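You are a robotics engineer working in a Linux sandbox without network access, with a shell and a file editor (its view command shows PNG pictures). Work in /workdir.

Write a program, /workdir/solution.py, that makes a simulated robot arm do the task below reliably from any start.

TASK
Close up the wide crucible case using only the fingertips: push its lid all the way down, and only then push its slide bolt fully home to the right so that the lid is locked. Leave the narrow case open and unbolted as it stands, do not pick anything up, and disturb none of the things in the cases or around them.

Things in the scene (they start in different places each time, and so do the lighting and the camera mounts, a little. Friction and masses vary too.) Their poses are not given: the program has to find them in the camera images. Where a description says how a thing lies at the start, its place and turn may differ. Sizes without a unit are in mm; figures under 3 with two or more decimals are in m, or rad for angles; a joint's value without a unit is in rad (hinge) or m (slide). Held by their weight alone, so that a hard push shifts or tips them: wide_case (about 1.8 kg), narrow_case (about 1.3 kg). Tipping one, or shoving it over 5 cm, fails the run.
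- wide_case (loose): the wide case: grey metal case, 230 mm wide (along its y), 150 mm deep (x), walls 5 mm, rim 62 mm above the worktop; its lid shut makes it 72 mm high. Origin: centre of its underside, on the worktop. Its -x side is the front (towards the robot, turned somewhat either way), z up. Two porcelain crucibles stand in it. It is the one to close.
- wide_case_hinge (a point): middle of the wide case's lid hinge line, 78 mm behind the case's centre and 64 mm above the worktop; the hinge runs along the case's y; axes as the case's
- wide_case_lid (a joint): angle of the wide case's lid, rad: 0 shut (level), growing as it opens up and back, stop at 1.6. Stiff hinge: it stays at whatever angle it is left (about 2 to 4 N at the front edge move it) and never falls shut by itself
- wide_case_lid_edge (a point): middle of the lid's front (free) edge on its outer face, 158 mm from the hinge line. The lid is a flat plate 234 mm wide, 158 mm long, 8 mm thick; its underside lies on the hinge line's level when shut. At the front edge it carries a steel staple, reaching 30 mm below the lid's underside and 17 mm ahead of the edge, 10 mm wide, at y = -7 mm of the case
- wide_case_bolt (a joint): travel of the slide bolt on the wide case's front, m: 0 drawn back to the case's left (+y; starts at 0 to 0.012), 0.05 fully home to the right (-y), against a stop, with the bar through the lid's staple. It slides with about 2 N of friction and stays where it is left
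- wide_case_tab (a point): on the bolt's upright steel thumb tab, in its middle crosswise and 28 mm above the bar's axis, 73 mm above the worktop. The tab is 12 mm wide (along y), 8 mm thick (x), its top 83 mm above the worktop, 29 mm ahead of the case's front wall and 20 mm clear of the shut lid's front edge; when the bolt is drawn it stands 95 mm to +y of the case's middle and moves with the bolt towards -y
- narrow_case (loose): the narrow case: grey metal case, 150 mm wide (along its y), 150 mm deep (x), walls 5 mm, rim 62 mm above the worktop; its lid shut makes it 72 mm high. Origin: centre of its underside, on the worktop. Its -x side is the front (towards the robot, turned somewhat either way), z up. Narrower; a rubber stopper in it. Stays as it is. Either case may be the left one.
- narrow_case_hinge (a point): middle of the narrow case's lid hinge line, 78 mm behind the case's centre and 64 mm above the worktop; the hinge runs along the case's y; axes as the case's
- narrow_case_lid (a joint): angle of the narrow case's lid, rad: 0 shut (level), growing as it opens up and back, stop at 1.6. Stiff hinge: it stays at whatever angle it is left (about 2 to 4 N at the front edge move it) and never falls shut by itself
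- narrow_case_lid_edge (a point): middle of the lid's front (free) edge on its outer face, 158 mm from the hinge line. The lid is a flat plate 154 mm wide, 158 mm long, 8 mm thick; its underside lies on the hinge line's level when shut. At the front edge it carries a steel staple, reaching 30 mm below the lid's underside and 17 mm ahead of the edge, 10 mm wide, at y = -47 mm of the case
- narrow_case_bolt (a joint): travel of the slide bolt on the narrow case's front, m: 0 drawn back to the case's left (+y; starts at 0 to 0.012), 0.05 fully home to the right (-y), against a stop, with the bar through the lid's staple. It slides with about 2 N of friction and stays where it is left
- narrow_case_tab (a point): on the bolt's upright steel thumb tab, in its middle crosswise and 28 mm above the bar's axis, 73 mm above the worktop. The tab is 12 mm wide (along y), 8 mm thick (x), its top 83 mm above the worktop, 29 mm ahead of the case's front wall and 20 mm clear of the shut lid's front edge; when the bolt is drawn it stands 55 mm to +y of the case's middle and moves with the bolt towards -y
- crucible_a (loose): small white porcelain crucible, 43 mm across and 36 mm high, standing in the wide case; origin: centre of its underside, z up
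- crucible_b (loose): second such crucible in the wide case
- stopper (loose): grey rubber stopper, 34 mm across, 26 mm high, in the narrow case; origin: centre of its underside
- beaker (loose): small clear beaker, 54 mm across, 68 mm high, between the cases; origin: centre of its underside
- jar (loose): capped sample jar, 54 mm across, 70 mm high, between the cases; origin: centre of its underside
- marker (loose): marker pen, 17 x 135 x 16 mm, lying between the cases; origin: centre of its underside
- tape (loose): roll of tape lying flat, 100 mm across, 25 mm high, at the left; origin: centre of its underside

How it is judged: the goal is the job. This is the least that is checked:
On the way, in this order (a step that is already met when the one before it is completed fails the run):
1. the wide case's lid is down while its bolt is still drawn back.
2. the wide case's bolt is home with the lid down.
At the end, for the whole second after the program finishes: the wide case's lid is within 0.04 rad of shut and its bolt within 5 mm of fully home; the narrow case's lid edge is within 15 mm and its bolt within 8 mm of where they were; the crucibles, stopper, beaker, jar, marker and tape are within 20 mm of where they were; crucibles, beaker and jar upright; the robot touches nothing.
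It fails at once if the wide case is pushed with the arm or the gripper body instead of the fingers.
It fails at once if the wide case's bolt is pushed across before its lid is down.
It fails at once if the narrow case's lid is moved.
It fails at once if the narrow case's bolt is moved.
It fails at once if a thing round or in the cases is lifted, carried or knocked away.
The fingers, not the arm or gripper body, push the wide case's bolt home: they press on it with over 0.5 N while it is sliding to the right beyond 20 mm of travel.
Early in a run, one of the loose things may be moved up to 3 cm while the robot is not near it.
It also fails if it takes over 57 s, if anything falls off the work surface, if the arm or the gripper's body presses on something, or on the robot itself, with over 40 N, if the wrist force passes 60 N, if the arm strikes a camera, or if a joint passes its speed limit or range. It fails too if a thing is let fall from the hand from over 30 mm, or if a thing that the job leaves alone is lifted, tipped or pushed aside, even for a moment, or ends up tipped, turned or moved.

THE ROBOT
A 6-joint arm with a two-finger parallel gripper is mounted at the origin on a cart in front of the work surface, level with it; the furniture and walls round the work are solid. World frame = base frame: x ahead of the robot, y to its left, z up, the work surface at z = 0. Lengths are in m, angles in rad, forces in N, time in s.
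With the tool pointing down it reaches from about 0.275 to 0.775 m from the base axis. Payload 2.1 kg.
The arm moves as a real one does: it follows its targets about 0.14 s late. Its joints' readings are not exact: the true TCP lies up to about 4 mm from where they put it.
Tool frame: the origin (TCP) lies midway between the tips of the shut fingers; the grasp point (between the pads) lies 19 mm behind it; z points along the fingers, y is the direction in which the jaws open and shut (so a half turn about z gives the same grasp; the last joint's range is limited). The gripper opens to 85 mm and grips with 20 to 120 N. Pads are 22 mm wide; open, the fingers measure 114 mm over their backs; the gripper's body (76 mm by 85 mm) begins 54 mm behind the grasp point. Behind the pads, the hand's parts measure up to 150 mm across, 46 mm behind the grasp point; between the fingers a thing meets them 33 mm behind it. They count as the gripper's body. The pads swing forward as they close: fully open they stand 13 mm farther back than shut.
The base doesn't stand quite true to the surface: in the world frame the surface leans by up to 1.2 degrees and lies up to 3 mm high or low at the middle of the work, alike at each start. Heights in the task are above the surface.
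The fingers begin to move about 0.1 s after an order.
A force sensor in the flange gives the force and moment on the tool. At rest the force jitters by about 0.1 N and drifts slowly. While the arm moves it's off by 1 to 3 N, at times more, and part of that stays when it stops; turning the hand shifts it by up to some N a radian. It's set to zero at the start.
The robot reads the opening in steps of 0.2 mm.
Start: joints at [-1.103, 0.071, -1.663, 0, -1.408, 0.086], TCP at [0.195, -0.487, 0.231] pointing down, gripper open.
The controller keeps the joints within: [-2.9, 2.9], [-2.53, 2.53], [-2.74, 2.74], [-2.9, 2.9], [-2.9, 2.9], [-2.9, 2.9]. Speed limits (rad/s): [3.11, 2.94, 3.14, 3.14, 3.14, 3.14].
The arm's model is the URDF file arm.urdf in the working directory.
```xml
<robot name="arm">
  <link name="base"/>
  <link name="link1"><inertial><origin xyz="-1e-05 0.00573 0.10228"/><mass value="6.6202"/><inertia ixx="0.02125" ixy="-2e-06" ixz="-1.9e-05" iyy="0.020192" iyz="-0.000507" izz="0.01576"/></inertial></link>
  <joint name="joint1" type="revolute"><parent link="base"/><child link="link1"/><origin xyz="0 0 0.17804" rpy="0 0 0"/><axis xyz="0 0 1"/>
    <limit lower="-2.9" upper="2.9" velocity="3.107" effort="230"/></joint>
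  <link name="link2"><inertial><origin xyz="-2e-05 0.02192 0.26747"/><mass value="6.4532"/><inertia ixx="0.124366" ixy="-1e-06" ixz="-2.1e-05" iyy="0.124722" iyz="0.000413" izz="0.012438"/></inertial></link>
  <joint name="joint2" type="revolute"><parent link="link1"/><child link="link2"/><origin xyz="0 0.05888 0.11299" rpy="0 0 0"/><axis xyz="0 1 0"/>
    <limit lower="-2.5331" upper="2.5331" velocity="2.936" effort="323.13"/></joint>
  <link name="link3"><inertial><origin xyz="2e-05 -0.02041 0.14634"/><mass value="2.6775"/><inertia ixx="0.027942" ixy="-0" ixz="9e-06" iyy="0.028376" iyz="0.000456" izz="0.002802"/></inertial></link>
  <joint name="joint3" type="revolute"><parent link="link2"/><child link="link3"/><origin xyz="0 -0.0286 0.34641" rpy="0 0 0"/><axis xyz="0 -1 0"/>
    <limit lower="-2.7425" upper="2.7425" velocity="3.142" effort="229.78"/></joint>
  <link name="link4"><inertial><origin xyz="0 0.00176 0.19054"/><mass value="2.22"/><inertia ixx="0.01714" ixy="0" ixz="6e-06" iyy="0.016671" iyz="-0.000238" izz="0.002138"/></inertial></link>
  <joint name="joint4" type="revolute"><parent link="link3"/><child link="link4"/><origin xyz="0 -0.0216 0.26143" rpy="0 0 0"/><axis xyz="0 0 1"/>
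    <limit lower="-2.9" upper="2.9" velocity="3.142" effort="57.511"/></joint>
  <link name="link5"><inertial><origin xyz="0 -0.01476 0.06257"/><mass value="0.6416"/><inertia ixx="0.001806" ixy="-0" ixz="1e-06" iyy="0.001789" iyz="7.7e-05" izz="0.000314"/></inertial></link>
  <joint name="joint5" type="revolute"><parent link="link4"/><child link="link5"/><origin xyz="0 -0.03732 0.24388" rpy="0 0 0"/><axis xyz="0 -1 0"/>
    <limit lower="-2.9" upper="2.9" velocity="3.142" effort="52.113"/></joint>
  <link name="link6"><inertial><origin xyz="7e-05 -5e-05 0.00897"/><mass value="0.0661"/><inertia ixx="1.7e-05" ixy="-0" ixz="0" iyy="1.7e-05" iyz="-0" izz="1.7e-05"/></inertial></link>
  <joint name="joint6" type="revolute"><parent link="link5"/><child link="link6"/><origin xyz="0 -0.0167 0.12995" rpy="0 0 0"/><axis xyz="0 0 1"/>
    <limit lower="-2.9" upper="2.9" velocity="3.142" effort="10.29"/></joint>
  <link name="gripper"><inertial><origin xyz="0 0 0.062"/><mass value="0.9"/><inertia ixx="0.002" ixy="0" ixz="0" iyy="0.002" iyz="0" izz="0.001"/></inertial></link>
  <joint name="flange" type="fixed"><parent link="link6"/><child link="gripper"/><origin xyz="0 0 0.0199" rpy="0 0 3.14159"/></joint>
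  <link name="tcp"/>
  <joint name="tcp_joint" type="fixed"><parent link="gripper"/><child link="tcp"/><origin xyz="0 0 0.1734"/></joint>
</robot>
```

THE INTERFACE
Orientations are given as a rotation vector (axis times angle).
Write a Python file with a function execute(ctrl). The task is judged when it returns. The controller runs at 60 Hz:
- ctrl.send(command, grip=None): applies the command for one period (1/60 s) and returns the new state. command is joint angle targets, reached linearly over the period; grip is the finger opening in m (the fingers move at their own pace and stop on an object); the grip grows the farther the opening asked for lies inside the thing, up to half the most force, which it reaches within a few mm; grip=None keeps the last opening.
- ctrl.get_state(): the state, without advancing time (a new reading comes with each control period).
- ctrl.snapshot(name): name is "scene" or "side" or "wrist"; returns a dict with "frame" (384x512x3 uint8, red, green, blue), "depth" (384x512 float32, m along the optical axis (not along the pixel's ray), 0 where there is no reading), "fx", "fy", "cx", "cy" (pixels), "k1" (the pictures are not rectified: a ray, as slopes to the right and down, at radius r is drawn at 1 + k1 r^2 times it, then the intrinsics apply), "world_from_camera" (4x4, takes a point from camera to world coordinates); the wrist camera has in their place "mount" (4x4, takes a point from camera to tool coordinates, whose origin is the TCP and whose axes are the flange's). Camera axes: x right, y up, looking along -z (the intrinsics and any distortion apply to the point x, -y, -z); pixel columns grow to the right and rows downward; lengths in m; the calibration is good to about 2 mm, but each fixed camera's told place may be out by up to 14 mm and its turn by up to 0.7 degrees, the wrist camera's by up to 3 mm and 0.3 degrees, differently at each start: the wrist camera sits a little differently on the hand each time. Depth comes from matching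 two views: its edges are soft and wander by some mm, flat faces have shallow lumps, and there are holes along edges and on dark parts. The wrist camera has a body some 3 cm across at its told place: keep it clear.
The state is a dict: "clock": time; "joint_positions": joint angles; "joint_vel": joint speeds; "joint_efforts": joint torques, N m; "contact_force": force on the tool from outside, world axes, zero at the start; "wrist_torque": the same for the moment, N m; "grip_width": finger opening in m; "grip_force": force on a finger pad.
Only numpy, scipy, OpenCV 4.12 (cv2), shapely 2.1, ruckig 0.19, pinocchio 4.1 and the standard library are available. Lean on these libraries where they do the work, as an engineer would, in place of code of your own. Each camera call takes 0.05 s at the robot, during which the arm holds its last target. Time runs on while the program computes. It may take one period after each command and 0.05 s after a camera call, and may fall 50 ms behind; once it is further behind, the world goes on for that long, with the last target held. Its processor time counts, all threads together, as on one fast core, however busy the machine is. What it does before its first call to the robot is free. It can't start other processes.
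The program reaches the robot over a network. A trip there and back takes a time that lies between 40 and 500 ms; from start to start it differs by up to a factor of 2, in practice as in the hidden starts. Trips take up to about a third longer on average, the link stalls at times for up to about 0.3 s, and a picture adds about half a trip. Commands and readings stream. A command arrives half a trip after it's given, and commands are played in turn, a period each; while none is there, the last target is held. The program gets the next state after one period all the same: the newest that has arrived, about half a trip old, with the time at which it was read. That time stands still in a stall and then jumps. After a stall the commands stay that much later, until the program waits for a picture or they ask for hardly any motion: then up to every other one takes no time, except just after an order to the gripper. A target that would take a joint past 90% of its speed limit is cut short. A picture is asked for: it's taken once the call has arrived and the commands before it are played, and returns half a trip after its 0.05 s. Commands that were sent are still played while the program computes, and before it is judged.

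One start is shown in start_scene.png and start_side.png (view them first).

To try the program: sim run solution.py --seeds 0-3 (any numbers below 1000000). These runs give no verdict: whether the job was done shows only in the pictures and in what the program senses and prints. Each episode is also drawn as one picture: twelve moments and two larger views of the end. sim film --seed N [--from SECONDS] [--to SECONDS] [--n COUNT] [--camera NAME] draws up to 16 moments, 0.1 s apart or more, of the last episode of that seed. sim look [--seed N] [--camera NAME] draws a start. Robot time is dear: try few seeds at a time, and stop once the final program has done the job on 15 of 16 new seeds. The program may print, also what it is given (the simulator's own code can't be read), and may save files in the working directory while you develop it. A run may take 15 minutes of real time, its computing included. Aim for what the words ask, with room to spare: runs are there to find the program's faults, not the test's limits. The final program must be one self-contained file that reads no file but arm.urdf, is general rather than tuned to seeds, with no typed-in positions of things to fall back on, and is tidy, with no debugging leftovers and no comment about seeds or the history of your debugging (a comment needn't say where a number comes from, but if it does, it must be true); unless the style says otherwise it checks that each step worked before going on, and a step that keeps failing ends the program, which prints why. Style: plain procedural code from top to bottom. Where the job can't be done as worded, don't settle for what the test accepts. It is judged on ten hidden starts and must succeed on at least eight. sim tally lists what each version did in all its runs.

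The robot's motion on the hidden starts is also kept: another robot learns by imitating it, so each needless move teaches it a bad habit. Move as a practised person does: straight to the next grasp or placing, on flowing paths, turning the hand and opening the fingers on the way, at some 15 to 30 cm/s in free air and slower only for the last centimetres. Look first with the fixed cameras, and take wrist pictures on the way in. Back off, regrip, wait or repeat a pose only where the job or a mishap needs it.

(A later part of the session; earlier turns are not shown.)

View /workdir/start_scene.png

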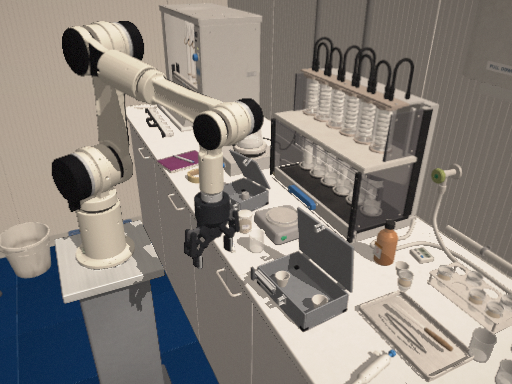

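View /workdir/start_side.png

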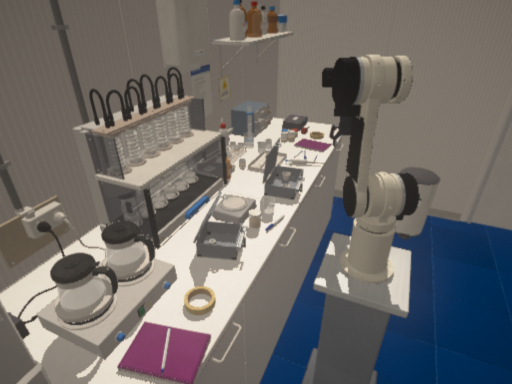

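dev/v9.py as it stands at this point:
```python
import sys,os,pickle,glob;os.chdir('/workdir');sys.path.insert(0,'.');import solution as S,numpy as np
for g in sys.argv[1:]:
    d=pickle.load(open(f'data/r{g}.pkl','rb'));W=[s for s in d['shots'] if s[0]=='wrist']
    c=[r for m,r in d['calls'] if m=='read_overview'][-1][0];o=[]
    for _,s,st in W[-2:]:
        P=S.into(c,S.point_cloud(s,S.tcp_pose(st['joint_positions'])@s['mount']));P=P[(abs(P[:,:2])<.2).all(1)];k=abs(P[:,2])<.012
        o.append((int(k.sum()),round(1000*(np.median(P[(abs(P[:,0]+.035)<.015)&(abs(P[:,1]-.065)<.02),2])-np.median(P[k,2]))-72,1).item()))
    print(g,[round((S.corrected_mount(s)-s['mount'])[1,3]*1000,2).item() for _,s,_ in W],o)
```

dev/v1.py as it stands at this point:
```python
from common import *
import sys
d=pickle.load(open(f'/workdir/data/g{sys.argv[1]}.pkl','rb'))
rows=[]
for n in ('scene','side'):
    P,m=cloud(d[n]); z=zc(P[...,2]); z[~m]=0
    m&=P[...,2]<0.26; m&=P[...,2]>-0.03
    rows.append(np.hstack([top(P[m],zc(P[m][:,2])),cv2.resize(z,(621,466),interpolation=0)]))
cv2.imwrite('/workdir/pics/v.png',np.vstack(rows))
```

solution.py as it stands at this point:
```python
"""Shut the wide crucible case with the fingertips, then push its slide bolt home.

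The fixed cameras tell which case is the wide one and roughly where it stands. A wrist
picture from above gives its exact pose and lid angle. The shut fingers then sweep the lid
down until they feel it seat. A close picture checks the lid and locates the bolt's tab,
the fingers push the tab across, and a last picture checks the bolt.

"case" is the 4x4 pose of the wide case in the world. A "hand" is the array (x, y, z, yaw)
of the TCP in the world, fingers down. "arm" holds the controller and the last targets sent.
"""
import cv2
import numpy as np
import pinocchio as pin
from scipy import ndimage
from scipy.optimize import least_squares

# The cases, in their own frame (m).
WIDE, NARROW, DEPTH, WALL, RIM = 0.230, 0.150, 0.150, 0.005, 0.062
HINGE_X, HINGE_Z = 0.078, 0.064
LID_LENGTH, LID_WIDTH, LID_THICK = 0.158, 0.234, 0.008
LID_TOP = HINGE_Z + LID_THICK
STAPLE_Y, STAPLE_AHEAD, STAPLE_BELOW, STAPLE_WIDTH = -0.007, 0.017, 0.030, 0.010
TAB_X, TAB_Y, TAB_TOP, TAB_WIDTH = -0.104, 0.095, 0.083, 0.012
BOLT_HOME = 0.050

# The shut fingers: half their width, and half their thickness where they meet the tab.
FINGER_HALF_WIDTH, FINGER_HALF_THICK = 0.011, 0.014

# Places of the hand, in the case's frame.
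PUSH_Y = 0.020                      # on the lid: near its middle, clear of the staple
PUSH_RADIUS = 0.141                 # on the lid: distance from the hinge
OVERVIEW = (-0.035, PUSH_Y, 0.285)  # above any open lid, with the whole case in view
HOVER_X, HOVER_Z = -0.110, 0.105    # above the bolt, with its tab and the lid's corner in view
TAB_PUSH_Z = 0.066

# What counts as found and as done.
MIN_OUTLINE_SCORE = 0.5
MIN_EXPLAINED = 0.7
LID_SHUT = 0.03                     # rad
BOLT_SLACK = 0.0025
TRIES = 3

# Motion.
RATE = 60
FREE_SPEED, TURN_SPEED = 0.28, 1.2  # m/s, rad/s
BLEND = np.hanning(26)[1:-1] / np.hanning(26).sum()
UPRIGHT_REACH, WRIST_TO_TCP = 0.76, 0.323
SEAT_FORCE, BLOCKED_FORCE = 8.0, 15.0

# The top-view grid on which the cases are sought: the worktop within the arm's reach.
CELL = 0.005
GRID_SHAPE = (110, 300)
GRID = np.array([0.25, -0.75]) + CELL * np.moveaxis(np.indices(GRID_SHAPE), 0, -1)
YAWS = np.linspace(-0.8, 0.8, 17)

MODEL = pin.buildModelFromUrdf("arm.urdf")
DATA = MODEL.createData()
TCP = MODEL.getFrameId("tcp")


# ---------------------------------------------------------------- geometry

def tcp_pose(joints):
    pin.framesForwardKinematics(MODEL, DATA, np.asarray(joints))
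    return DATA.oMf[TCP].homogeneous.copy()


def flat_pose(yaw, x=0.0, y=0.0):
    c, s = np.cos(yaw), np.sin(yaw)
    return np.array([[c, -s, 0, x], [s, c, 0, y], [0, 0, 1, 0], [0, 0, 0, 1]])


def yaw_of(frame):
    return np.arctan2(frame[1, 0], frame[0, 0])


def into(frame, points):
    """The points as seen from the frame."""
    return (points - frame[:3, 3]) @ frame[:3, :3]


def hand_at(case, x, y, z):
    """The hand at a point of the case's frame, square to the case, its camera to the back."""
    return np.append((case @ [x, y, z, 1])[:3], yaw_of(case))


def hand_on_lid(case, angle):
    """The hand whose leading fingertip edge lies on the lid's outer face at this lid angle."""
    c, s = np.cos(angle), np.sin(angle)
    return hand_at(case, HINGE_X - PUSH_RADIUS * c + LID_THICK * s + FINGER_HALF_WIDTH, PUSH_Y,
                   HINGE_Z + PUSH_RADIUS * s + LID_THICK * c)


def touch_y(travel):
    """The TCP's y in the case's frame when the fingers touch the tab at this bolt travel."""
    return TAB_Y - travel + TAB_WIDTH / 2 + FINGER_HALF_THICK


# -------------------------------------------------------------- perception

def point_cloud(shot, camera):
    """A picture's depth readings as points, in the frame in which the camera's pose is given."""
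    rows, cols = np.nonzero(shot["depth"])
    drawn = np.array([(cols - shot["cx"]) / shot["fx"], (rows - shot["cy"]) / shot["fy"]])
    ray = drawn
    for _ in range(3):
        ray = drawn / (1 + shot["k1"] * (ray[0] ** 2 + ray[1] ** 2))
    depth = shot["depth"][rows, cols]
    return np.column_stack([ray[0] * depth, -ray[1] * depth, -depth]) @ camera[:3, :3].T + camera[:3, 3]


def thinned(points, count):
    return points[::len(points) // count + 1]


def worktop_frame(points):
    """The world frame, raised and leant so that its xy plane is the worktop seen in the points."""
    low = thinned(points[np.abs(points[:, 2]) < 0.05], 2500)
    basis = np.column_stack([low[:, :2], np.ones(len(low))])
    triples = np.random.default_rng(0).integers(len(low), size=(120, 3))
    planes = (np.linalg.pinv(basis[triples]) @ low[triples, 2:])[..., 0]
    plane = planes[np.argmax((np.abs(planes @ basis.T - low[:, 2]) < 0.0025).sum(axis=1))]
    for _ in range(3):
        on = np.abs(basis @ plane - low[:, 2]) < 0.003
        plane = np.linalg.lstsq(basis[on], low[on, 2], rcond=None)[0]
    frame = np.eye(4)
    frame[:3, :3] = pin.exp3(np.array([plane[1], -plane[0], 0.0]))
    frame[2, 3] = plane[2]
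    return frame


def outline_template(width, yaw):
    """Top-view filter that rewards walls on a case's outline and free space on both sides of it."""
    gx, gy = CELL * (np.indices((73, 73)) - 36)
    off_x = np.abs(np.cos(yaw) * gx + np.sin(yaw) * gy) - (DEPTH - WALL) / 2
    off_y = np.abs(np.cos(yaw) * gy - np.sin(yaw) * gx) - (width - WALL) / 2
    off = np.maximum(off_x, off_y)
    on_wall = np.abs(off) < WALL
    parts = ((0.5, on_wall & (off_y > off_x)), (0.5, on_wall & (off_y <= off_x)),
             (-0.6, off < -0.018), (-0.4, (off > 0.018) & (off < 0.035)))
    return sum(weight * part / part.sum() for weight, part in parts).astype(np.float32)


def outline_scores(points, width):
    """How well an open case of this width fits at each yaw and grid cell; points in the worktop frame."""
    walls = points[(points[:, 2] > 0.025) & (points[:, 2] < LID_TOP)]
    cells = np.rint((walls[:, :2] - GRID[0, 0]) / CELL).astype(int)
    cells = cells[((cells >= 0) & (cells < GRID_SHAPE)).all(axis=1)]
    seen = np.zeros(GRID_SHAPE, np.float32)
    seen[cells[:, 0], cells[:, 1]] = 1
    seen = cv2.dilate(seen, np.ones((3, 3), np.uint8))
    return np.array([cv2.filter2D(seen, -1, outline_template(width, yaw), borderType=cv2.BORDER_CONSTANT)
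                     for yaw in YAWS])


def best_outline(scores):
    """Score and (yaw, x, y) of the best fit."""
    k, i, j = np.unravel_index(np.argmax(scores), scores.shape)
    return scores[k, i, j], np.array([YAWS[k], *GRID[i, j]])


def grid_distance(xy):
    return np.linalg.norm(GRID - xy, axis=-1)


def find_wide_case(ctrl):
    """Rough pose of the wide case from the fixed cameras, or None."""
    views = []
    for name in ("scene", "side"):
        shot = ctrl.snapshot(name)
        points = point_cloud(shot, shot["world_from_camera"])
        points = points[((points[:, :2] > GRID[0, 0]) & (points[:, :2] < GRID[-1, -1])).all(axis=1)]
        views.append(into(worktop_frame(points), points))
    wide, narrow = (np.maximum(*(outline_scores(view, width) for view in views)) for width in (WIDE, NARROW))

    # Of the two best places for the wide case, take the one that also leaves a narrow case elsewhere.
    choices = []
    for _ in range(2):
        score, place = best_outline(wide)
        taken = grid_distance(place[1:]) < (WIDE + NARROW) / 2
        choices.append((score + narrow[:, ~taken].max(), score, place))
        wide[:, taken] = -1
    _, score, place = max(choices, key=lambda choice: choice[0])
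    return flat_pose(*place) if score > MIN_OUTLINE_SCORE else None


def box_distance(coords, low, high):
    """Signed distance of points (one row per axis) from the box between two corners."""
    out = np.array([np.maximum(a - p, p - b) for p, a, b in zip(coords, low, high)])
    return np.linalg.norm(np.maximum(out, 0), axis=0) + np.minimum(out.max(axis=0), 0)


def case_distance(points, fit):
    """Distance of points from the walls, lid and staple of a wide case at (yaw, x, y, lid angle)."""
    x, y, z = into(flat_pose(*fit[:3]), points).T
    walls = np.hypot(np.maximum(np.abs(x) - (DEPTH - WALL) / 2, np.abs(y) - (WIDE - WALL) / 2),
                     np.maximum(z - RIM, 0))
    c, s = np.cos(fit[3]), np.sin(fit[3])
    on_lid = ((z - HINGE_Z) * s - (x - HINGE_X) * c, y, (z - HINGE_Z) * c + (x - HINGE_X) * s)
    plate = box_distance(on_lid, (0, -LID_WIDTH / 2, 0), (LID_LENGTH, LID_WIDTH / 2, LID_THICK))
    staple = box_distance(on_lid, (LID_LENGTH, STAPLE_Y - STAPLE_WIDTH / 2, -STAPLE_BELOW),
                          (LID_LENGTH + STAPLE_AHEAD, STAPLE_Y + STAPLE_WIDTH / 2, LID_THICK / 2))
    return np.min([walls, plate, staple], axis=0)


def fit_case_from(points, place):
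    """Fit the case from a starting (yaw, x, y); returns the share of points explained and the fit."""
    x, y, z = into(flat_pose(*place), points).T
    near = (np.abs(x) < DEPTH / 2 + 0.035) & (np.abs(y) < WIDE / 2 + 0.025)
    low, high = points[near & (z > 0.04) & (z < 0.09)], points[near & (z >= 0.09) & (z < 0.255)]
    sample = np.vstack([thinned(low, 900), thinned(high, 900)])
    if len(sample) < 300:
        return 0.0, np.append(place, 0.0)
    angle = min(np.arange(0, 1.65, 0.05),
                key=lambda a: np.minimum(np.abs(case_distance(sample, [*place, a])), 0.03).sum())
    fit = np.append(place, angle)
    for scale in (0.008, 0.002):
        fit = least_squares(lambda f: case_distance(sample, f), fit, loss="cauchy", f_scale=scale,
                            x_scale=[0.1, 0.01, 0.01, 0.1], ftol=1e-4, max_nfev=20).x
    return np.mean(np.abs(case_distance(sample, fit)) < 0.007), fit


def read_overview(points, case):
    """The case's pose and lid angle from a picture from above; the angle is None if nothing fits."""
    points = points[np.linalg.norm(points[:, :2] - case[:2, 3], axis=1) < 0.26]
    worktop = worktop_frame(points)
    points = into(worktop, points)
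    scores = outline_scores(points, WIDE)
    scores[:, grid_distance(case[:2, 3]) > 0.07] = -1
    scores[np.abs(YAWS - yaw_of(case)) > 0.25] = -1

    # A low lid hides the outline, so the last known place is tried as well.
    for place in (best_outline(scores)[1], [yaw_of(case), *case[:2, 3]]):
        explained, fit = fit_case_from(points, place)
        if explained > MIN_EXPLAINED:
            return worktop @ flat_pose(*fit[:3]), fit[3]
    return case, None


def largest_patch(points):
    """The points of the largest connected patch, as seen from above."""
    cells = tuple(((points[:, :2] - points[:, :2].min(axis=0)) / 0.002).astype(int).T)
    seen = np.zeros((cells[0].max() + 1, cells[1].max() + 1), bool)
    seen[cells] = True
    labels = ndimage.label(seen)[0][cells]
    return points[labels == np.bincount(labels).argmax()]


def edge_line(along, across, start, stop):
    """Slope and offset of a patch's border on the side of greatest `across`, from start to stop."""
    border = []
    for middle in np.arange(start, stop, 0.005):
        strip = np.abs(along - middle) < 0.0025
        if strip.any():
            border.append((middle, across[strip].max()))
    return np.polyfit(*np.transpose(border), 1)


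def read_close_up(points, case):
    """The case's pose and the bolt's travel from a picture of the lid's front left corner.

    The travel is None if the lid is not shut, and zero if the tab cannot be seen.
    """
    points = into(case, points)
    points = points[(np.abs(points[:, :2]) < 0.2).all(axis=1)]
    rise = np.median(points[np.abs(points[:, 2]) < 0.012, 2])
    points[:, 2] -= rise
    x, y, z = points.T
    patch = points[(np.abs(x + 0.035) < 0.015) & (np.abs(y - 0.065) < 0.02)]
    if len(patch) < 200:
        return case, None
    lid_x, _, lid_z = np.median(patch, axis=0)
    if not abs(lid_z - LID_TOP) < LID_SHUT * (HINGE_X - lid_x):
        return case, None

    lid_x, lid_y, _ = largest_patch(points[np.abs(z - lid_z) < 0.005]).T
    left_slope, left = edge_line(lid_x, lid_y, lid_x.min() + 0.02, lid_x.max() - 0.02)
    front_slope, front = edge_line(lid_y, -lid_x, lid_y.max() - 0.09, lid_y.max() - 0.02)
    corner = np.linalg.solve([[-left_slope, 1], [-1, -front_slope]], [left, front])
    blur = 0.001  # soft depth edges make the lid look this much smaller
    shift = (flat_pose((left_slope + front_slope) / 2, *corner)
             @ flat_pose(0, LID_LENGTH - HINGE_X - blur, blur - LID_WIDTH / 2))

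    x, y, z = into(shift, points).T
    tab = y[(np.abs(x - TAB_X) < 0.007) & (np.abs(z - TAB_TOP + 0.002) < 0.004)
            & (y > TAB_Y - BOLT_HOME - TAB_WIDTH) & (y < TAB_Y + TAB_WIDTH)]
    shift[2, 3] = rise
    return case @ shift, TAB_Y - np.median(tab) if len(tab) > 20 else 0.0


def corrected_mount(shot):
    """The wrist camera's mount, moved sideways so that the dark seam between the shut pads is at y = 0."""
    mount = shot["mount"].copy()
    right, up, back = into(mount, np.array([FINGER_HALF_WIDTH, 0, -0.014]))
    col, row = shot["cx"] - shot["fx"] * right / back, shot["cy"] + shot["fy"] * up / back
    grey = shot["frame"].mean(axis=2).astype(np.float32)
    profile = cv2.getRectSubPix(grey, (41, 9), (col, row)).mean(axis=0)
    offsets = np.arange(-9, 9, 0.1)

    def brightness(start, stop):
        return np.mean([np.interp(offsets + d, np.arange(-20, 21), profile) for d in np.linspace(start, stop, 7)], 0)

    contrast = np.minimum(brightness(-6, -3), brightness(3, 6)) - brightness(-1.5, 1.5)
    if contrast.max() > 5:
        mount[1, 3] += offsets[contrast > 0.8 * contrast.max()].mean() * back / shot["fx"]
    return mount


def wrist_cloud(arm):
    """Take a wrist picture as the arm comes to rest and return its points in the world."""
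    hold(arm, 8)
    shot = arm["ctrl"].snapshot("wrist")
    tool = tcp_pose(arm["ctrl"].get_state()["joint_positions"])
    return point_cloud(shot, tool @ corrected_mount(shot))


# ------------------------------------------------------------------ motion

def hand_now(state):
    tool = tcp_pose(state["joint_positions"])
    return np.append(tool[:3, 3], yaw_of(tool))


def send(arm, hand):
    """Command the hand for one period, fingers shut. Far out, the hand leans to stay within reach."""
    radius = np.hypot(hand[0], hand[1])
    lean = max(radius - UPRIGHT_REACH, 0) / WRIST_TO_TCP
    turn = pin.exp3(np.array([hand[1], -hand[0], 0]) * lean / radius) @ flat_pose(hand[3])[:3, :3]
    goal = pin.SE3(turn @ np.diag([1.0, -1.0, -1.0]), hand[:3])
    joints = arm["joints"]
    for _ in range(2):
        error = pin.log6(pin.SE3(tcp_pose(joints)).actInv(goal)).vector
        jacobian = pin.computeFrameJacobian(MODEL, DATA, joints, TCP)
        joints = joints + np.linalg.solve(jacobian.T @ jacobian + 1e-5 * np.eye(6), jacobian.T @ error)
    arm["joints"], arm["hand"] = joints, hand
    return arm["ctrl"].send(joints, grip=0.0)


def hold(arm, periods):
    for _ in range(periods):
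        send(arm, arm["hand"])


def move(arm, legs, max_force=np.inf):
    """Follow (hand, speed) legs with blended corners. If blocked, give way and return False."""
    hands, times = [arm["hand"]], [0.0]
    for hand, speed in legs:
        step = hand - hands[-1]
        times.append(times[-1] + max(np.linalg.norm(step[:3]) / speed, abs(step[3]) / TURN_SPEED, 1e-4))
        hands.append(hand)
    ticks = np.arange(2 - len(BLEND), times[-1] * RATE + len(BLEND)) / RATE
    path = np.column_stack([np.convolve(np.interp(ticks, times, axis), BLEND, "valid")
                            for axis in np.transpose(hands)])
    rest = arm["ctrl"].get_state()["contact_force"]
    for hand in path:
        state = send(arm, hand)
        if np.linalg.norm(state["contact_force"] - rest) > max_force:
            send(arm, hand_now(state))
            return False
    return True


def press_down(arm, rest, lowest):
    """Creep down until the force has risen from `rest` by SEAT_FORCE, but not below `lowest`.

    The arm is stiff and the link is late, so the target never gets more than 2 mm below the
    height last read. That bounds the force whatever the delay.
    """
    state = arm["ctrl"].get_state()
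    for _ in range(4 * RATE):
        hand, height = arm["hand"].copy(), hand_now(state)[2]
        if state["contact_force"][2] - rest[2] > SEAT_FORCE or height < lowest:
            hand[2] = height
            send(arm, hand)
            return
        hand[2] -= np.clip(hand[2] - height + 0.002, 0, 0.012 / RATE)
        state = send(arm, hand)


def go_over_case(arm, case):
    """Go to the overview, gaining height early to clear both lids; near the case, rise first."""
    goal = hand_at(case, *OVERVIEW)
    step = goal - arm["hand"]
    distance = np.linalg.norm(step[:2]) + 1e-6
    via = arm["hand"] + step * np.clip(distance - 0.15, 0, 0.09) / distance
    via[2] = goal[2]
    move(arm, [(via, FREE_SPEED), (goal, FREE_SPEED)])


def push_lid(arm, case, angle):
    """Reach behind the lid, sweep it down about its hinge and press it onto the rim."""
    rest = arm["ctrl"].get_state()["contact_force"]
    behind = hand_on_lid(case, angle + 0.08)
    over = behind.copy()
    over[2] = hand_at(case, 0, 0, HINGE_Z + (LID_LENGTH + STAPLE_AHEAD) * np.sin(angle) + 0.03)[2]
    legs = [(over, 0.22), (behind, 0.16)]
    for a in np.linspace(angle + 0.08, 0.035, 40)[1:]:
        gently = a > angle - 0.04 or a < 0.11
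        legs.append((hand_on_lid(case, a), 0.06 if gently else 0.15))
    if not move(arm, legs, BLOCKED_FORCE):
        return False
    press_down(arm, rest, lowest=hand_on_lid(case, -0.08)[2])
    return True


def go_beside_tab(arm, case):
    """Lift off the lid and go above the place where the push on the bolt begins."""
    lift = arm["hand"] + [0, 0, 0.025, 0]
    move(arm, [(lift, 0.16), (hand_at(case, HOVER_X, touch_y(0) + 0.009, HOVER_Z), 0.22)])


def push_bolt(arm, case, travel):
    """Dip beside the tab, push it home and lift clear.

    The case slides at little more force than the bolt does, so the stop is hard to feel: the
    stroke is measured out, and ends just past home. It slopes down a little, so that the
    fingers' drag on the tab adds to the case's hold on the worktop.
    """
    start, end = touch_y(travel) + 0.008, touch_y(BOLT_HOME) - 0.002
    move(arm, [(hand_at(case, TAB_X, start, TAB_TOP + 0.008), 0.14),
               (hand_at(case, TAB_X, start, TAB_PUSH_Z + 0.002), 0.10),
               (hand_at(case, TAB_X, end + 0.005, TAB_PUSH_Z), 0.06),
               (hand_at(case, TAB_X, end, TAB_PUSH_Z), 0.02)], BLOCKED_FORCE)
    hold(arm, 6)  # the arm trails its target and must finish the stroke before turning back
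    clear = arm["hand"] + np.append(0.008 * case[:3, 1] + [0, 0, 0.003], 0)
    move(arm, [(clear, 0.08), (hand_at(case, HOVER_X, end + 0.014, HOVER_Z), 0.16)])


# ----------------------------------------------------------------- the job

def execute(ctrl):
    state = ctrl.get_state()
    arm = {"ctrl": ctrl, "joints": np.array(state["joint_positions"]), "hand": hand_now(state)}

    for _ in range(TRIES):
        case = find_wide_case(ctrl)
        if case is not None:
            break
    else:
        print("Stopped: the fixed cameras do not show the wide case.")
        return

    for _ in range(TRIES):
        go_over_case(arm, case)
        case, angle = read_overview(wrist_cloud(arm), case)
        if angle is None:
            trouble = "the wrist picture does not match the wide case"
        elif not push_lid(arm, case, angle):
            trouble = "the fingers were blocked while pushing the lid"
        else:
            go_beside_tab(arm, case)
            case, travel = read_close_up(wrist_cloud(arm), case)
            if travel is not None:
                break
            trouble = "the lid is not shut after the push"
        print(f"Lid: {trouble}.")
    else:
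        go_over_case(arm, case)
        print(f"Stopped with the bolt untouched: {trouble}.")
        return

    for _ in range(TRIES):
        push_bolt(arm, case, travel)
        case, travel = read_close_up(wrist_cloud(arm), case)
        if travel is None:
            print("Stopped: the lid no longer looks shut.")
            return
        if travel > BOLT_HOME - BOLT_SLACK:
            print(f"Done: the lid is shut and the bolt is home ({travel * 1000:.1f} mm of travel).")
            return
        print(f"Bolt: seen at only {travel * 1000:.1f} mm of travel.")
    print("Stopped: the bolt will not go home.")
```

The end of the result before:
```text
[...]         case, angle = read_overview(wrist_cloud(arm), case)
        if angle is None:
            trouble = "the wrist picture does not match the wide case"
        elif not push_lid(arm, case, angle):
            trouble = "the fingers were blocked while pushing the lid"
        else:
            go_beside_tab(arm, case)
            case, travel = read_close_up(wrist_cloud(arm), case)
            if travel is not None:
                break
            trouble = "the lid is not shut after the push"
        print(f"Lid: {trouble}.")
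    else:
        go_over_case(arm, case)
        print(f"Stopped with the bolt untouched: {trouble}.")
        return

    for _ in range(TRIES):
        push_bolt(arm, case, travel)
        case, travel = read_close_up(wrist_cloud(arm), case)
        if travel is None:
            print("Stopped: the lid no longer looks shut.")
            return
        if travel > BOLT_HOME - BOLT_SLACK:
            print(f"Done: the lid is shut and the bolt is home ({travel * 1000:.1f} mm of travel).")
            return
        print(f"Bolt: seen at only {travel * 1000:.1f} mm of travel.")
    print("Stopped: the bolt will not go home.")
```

```bash
cd /workdir; python - <<'E'
s=open('solution.py').read()
s=s.replace('''    offsets = np.arange(-9, 9, 0.1)

    def brightness(start, stop):
        return np.mean([np.interp(offsets + d, np.arange(-20, 21), profile) for d in np.linspace(start, stop, 7)], 0)

    contrast = np.minimum(brightness(-6, -3), brightness(3, 6)) - brightness(-1.5, 1.5)
''','''    offsets = np.arange(-9, 9, 0.1)
    band = offsets[:, None] + np.linspace(-1.5, 1.5, 7)
    left_pad, seam, right_pad = (np.interp(band + aside, np.arange(-20, 21), profile).mean(axis=1)
                                 for aside in (-4.5, 0, 4.5))
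    contrast = np.minimum(left_pad, right_pad) - seam
''')
s=s.replace('''print(f"Bolt: seen at only {travel * 1000:.1f} mm of travel.")''','''print("Bolt: the tab is not seen at home after the push.")''')
s=s.replace('''    blur = 0.001  # soft depth edges make the lid look this much smaller
''','''    blur = 0.001  # allowance for the soft edges of the depth picture
''')
open('solution.py','w').write(s)
E
python dev/v9.py 0 5; sim run solution.py --seeds 100-103; sim run solution.py --seeds 104-107
cat > dev/tile.py <<'E'
import cv2,glob,sys,numpy as np
R=[]
for s in sys.argv[1:]:
    f=sorted(glob.glob(f'/workdir/pics/film_*_{s}.png'))[-1];im=cv2.imread(f)
    a=cv2.resize(im[60:200,90:260],(340,280),interpolation=cv2.INTER_CUBIC);b=cv2.resize(im[510:650,990:1160],(340,280),interpolation=cv2.INTER_CUBIC)
    w=im[675+100:675+280,180:520];w=np.vstack([w,np.zeros((100,340,3),np.uint8)]);cv2.putText(w,s,(10,240),0,1,(0,255,255),2)
    R.append(np.hstack([a,b,w]))
cv2.imwrite('/workdir/pics/v.png',np.vstack([np.hstack(R[i:i+2]) for i in range(0,len(R),2)]))
E
python dev/tile.py 100 101 102 103 104 105 106 107
```

View /workdir/pics/v.png

```text
0 [1.65, 1.6, 1.6] [(29479, 0.5), (29642, 0.6)]
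5 [-1.31, -1.34, -1.34] [(16269, 1.4), (12863, 1.5)]
seed 100: ran (13.38 s, 0.21 s of it while the program computed)
  peaks (forces smoothed over 0.04 s; joint_speed as a share of its limit): {'wrist_N': 18.77, 'joint_speed': 0.23}
  printed:
    Done: the lid is shut and the bolt is home (50.4 mm of travel).
seed 101: ran (12.18 s, 0.18 s of it while the program computed)
  peaks (forces smoothed over 0.04 s; joint_speed as a share of its limit): {'wrist_N': 15.91, 'joint_speed': 0.27}
  printed:
    Done: the lid is shut and the bolt is home (50.8 mm of travel).
seed 102: ran (13.45 s, 0.19 s of it while the program computed)
  peaks (forces smoothed over 0.04 s; joint_speed as a share of its limit): {'wrist_N': 24.16, 'joint_speed': 0.24}
  printed:
    Done: the lid is shut and the bolt is home (49.7 mm of travel).
seed 103: ran (12.17 s, 0.19 s of it while the program computed)
  peaks (forces smoothed over 0.04 s; joint_speed as a share of its limit): {'wrist_N': 15.87, 'joint_speed': 0.28}
  printed:
    Done: the lid is shut and the bolt is home (49.4 mm of travel).
seed 100 drawn, picture: /workdir/pics/film_25_100.png
seed 101 drawn, picture: /workdir/pics/film_25_101.png
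seed 102 drawn, picture: /workdir/pics/film_25_102.png
seed 103 drawn, picture: /workdir/pics/film_25_103.png
4 run
seed 104: ran (13.77 s, 0.19 s of it while the program computed)
  peaks (forces smoothed over 0.04 s; joint_speed as a share of its limit): {'wrist_N': 21.29, 'joint_speed': 0.24}
  printed:
    Done: the lid is shut and the bolt is home (50.5 mm of travel).
seed 105: ran (13.06 s, 0.19 s of it while the program computed)
  peaks (forces smoothed over 0.04 s; joint_speed as a share of its limit): {'wrist_N': 17.0, 'joint_speed': 0.25}
  printed:
    Done: the lid is shut and the bolt is home (50.2 mm of travel).
seed 106: ran (12.61 s, 0.19 s of it while the program computed)
  peaks (forces smoothed over 0.04 s; joint_speed as a share of its limit): {'wrist_N': 15.66, 'joint_speed': 0.19}
  printed:
    Done: the lid is shut and the bolt is home (49.2 mm of travel).
seed 107: ran (13.17 s, 0.18 s of it while the program computed)
  peaks (forces smoothed over 0.04 s; joint_speed as a share of its limit): {'wrist_N': 17.61, 'joint_speed': 0.23}
  printed:
    Done: the lid is shut and the bolt is home (49.5 mm of travel).
seed 104 drawn, picture: /workdir/pics/film_29_104.png
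seed 105 drawn, picture: /workdir/pics/film_29_105.png
seed 106 drawn, picture: /workdir/pics/film_29_106.png
seed 107 drawn, picture: /workdir/pics/film_29_107.png
4 run
```

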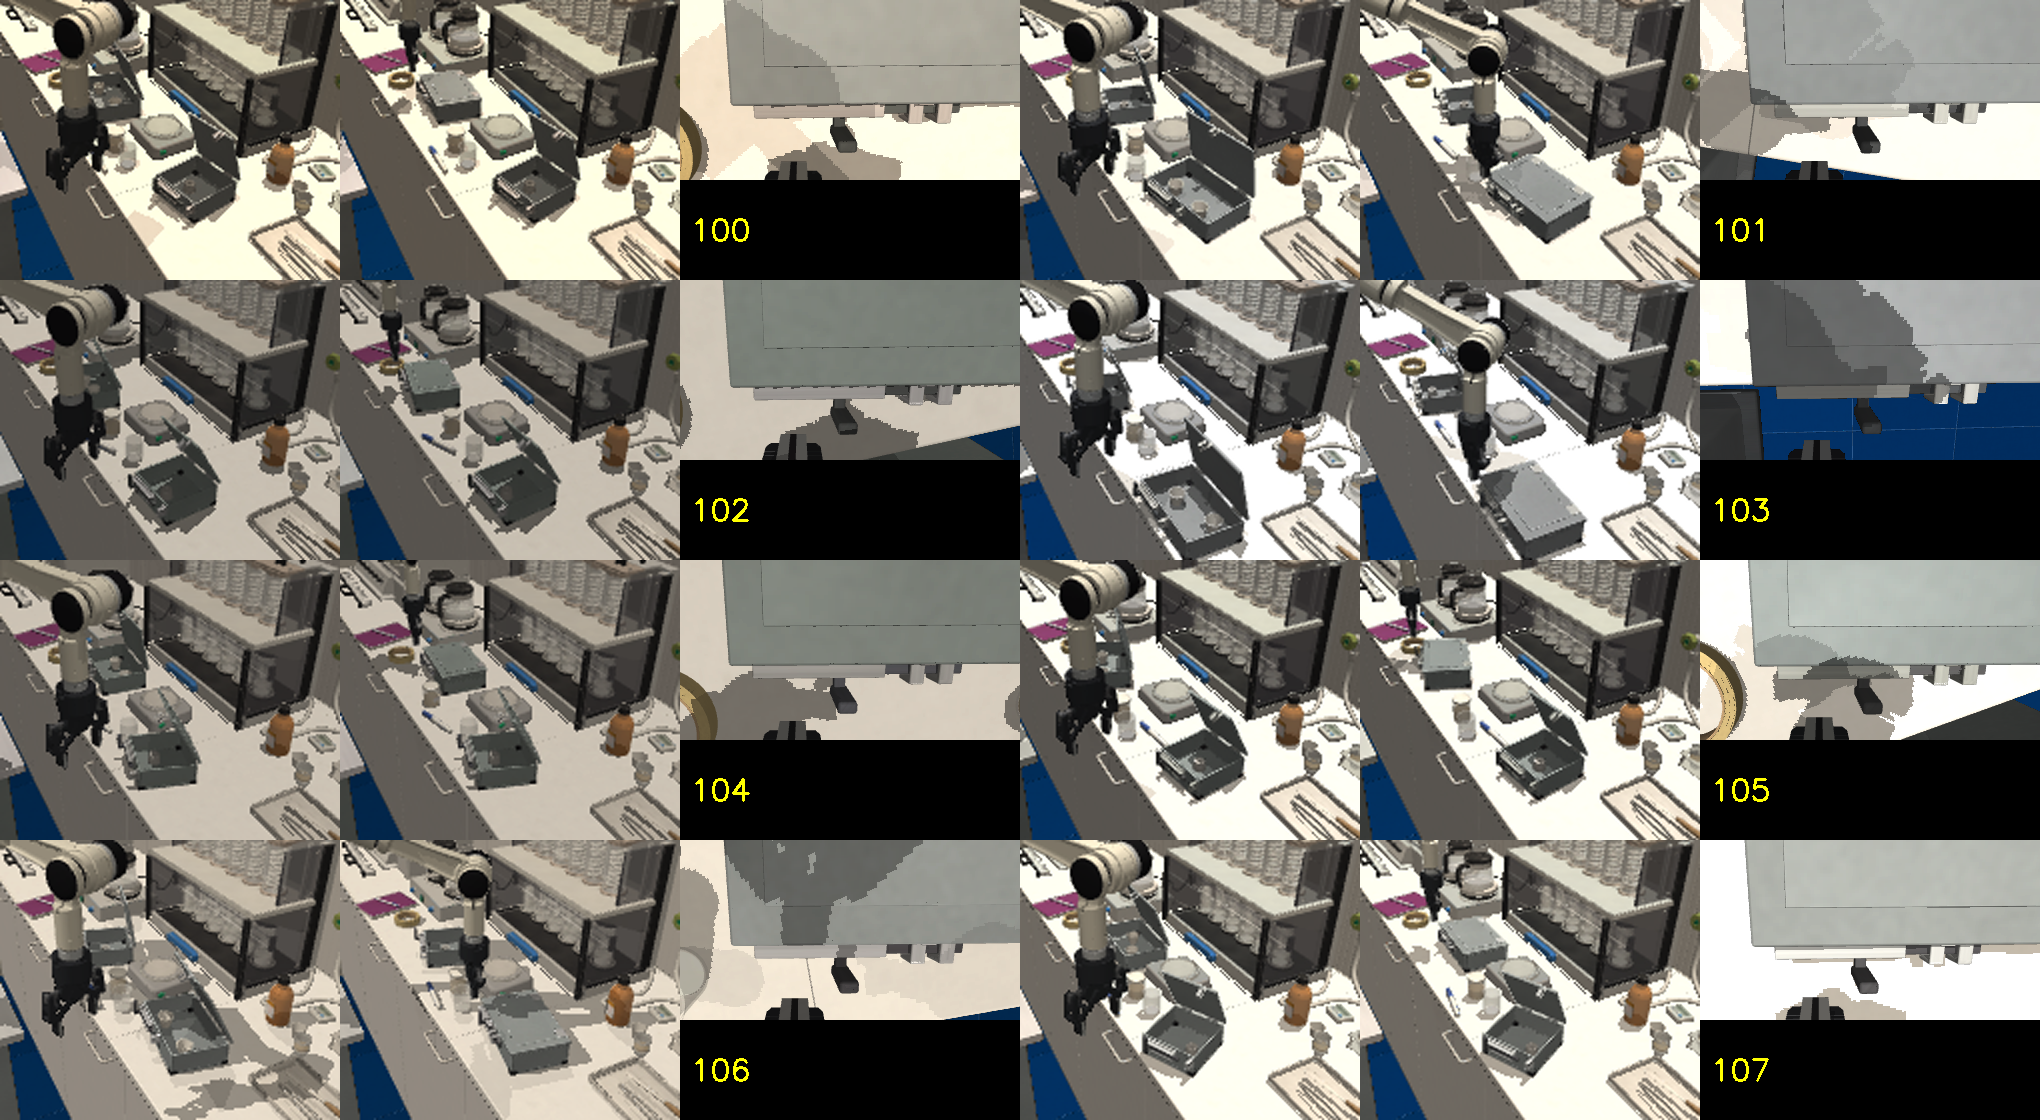

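```bash
cd /workdir; sim film --seed 106 --from 7.6 --to 10.6 --n 12 --camera wrist
```

```text
picture: /workdir/pics/part_1_106.png
```

View /workdir/pics/part_1_106.png

View /workdir/pics/film_29_106.png

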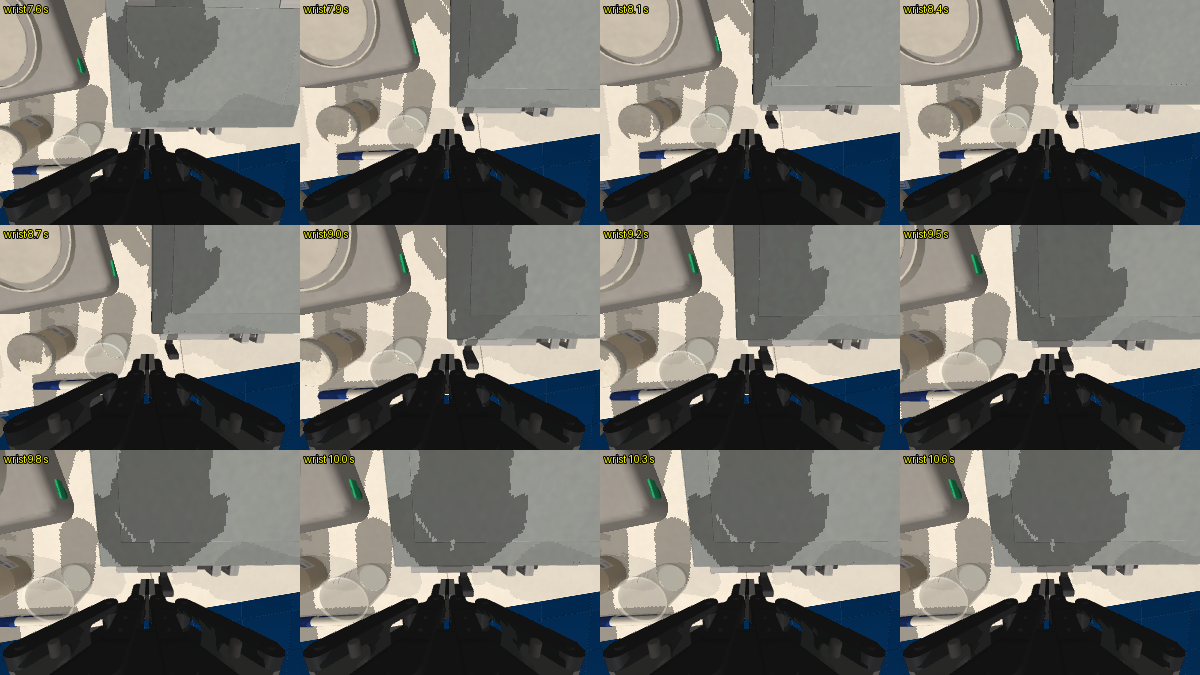

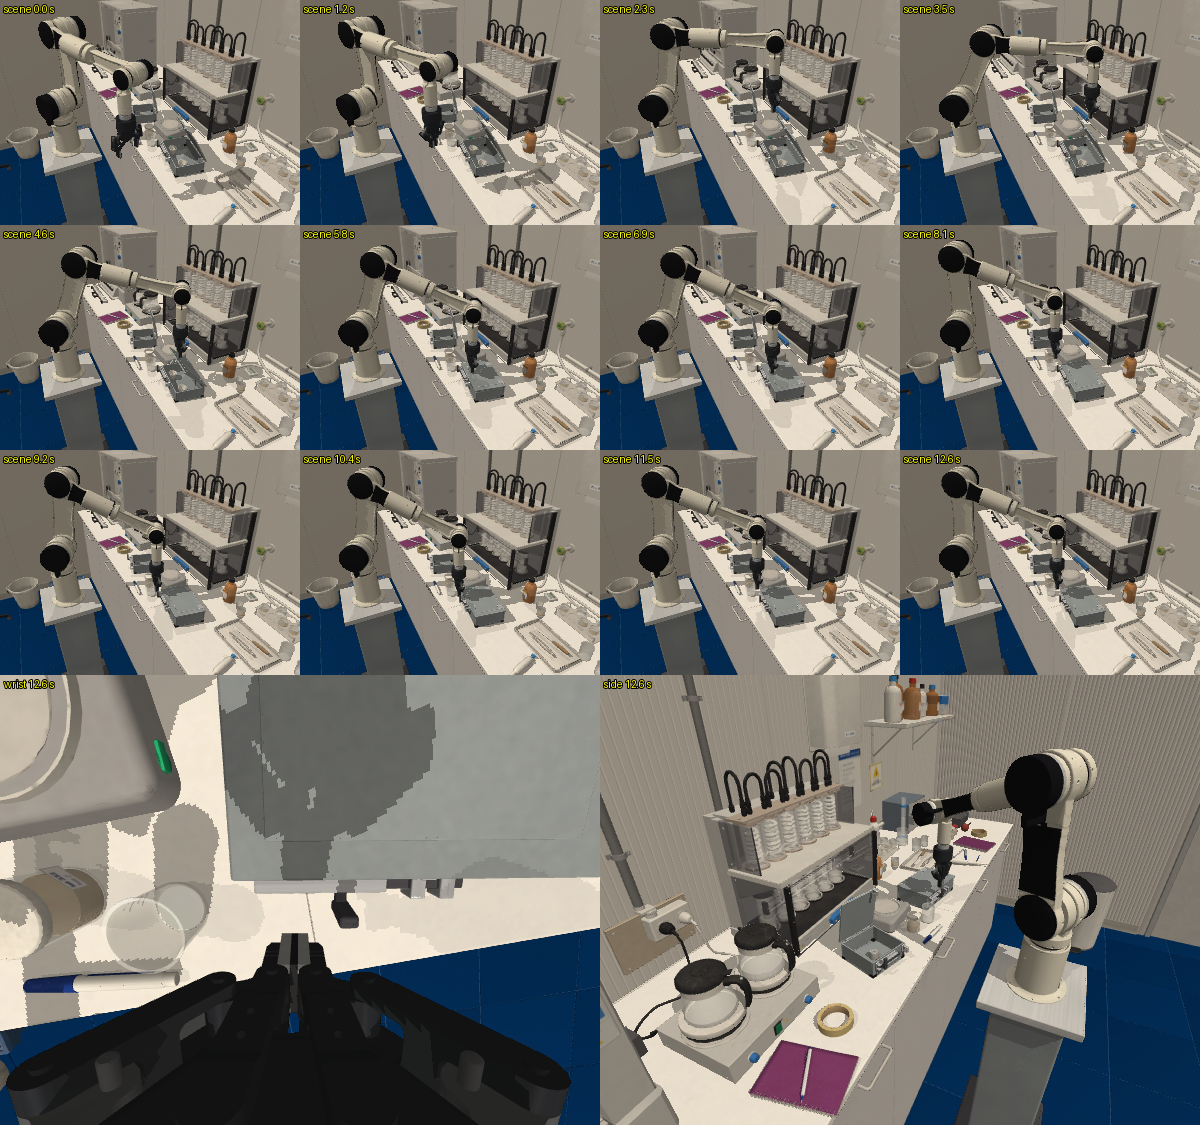

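```bash
cd /workdir; sim run solution.py --seeds 108-111 | grep -v drawn; sim run solution.py --seeds 112-115 | grep -v drawn; python dev/tile.py 108 109 110 111 112 113 114 115; sim tally
```

View /workdir/pics/v.png

```text
seed 108: ran (13.72 s, 0.19 s of it while the program computed)
  peaks (forces smoothed over 0.04 s; joint_speed as a share of its limit): {'wrist_N': 14.5, 'joint_speed': 0.24}
  printed:
    Done: the lid is shut and the bolt is home (50.0 mm of travel).
seed 109: ran (12.61 s, 0.17 s of it while the program computed)
  peaks (forces smoothed over 0.04 s; joint_speed as a share of its limit): {'wrist_N': 16.07, 'joint_speed': 0.27}
  printed:
    Done: the lid is shut and the bolt is home (49.2 mm of travel).
seed 110: ran (11.76 s, 0.17 s of it while the program computed)
  peaks (forces smoothed over 0.04 s; joint_speed as a share of its limit): {'wrist_N': 15.97, 'joint_speed': 0.26}
  printed:
    Done: the lid is shut and the bolt is home (51.1 mm of travel).
seed 111: ran (12.62 s, 0.2 s of it while the program computed)
  peaks (forces smoothed over 0.04 s; joint_speed as a share of its limit): {'wrist_N': 17.98, 'joint_speed': 0.23}
  printed:
    Done: the lid is shut and the bolt is home (49.7 mm of travel).
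4 run
seed 112: ran (13.55 s, 0.19 s of it while the program computed)
  peaks (forces smoothed over 0.04 s; joint_speed as a share of its limit): {'wrist_N': 16.64, 'joint_speed': 0.23}
  printed:
    Done: the lid is shut and the bolt is home (50.6 mm of travel).
seed 113: ran (13.47 s, 0.17 s of it while the program computed)
  peaks (forces smoothed over 0.04 s; joint_speed as a share of its limit): {'wrist_N': 20.53, 'joint_speed': 0.26}
  printed:
    Done: the lid is shut and the bolt is home (50.1 mm of travel).
seed 114: ran (12.08 s, 0.18 s of it while the program computed)
  peaks (forces smoothed over 0.04 s; joint_speed as a share of its limit): {'wrist_N': 16.42, 'joint_speed': 0.23}
  printed:
    Done: the lid is shut and the bolt is home (49.3 mm of travel).
seed 115: ran (12.04 s, 0.17 s of it while the program computed)
  peaks (forces smoothed over 0.04 s; joint_speed as a share of its limit): {'wrist_N': 14.22, 'joint_speed': 0.29}
  printed:
    Done: the lid is shut and the bolt is home (49.3 mm of travel).
4 run
version 1, dev/grab.py: 1 runs, on seeds 0; peak wrist force 0 N, highest fall 0 mm, largest shift of a thing to be left alone 0 mm
version 2, dev/grab.py: 7 runs, on seeds 1-7; peak wrist force 0 N, highest fall 0 mm, largest shift of a thing to be left alone 0 mm
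version 3, dev/look.py: 4 runs, on seeds 0-2,5; peak wrist force 1 N, highest fall 0 mm, largest shift of a thing to be left alone 0 mm
version 4, dev/t1.py: 1 runs, on seeds 0; peak wrist force 30 N, highest fall 0 mm, largest shift of a thing to be left alone 9 mm
version 5, dev/logged.py: 7 runs, on seeds 1-7; peak wrist force 23 N, highest fall 0 mm, largest shift of a thing to be left alone 0 mm
version 6, dev/mishap.py: 1 runs, on seeds 8; peak wrist force 23 N, highest fall 0 mm, largest shift of a thing to be left alone 0 mm
version 7, solution.py as it stands: 16 runs, on seeds 100-115; peak wrist force 24 N, highest fall 0 mm, largest shift of a thing to be left alone 1 mm
```

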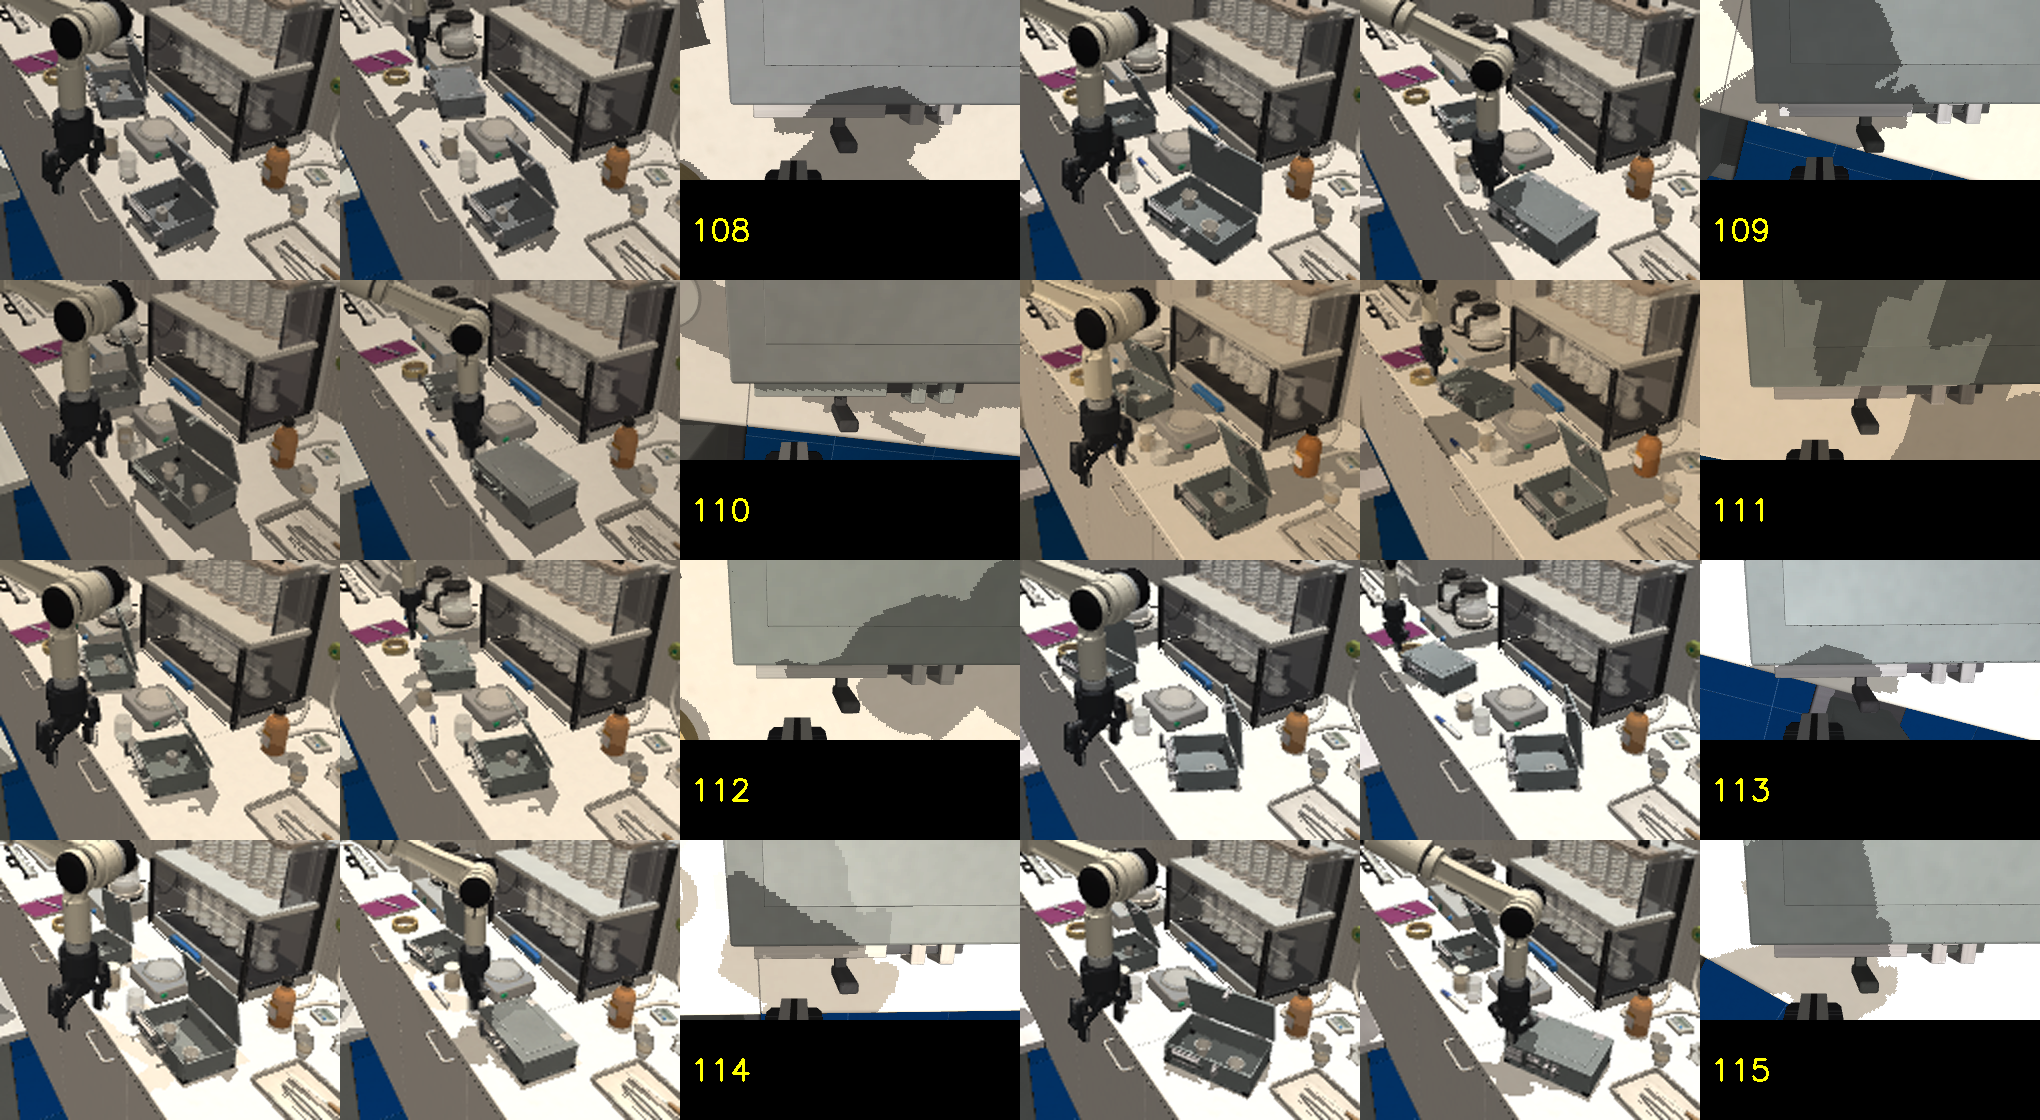

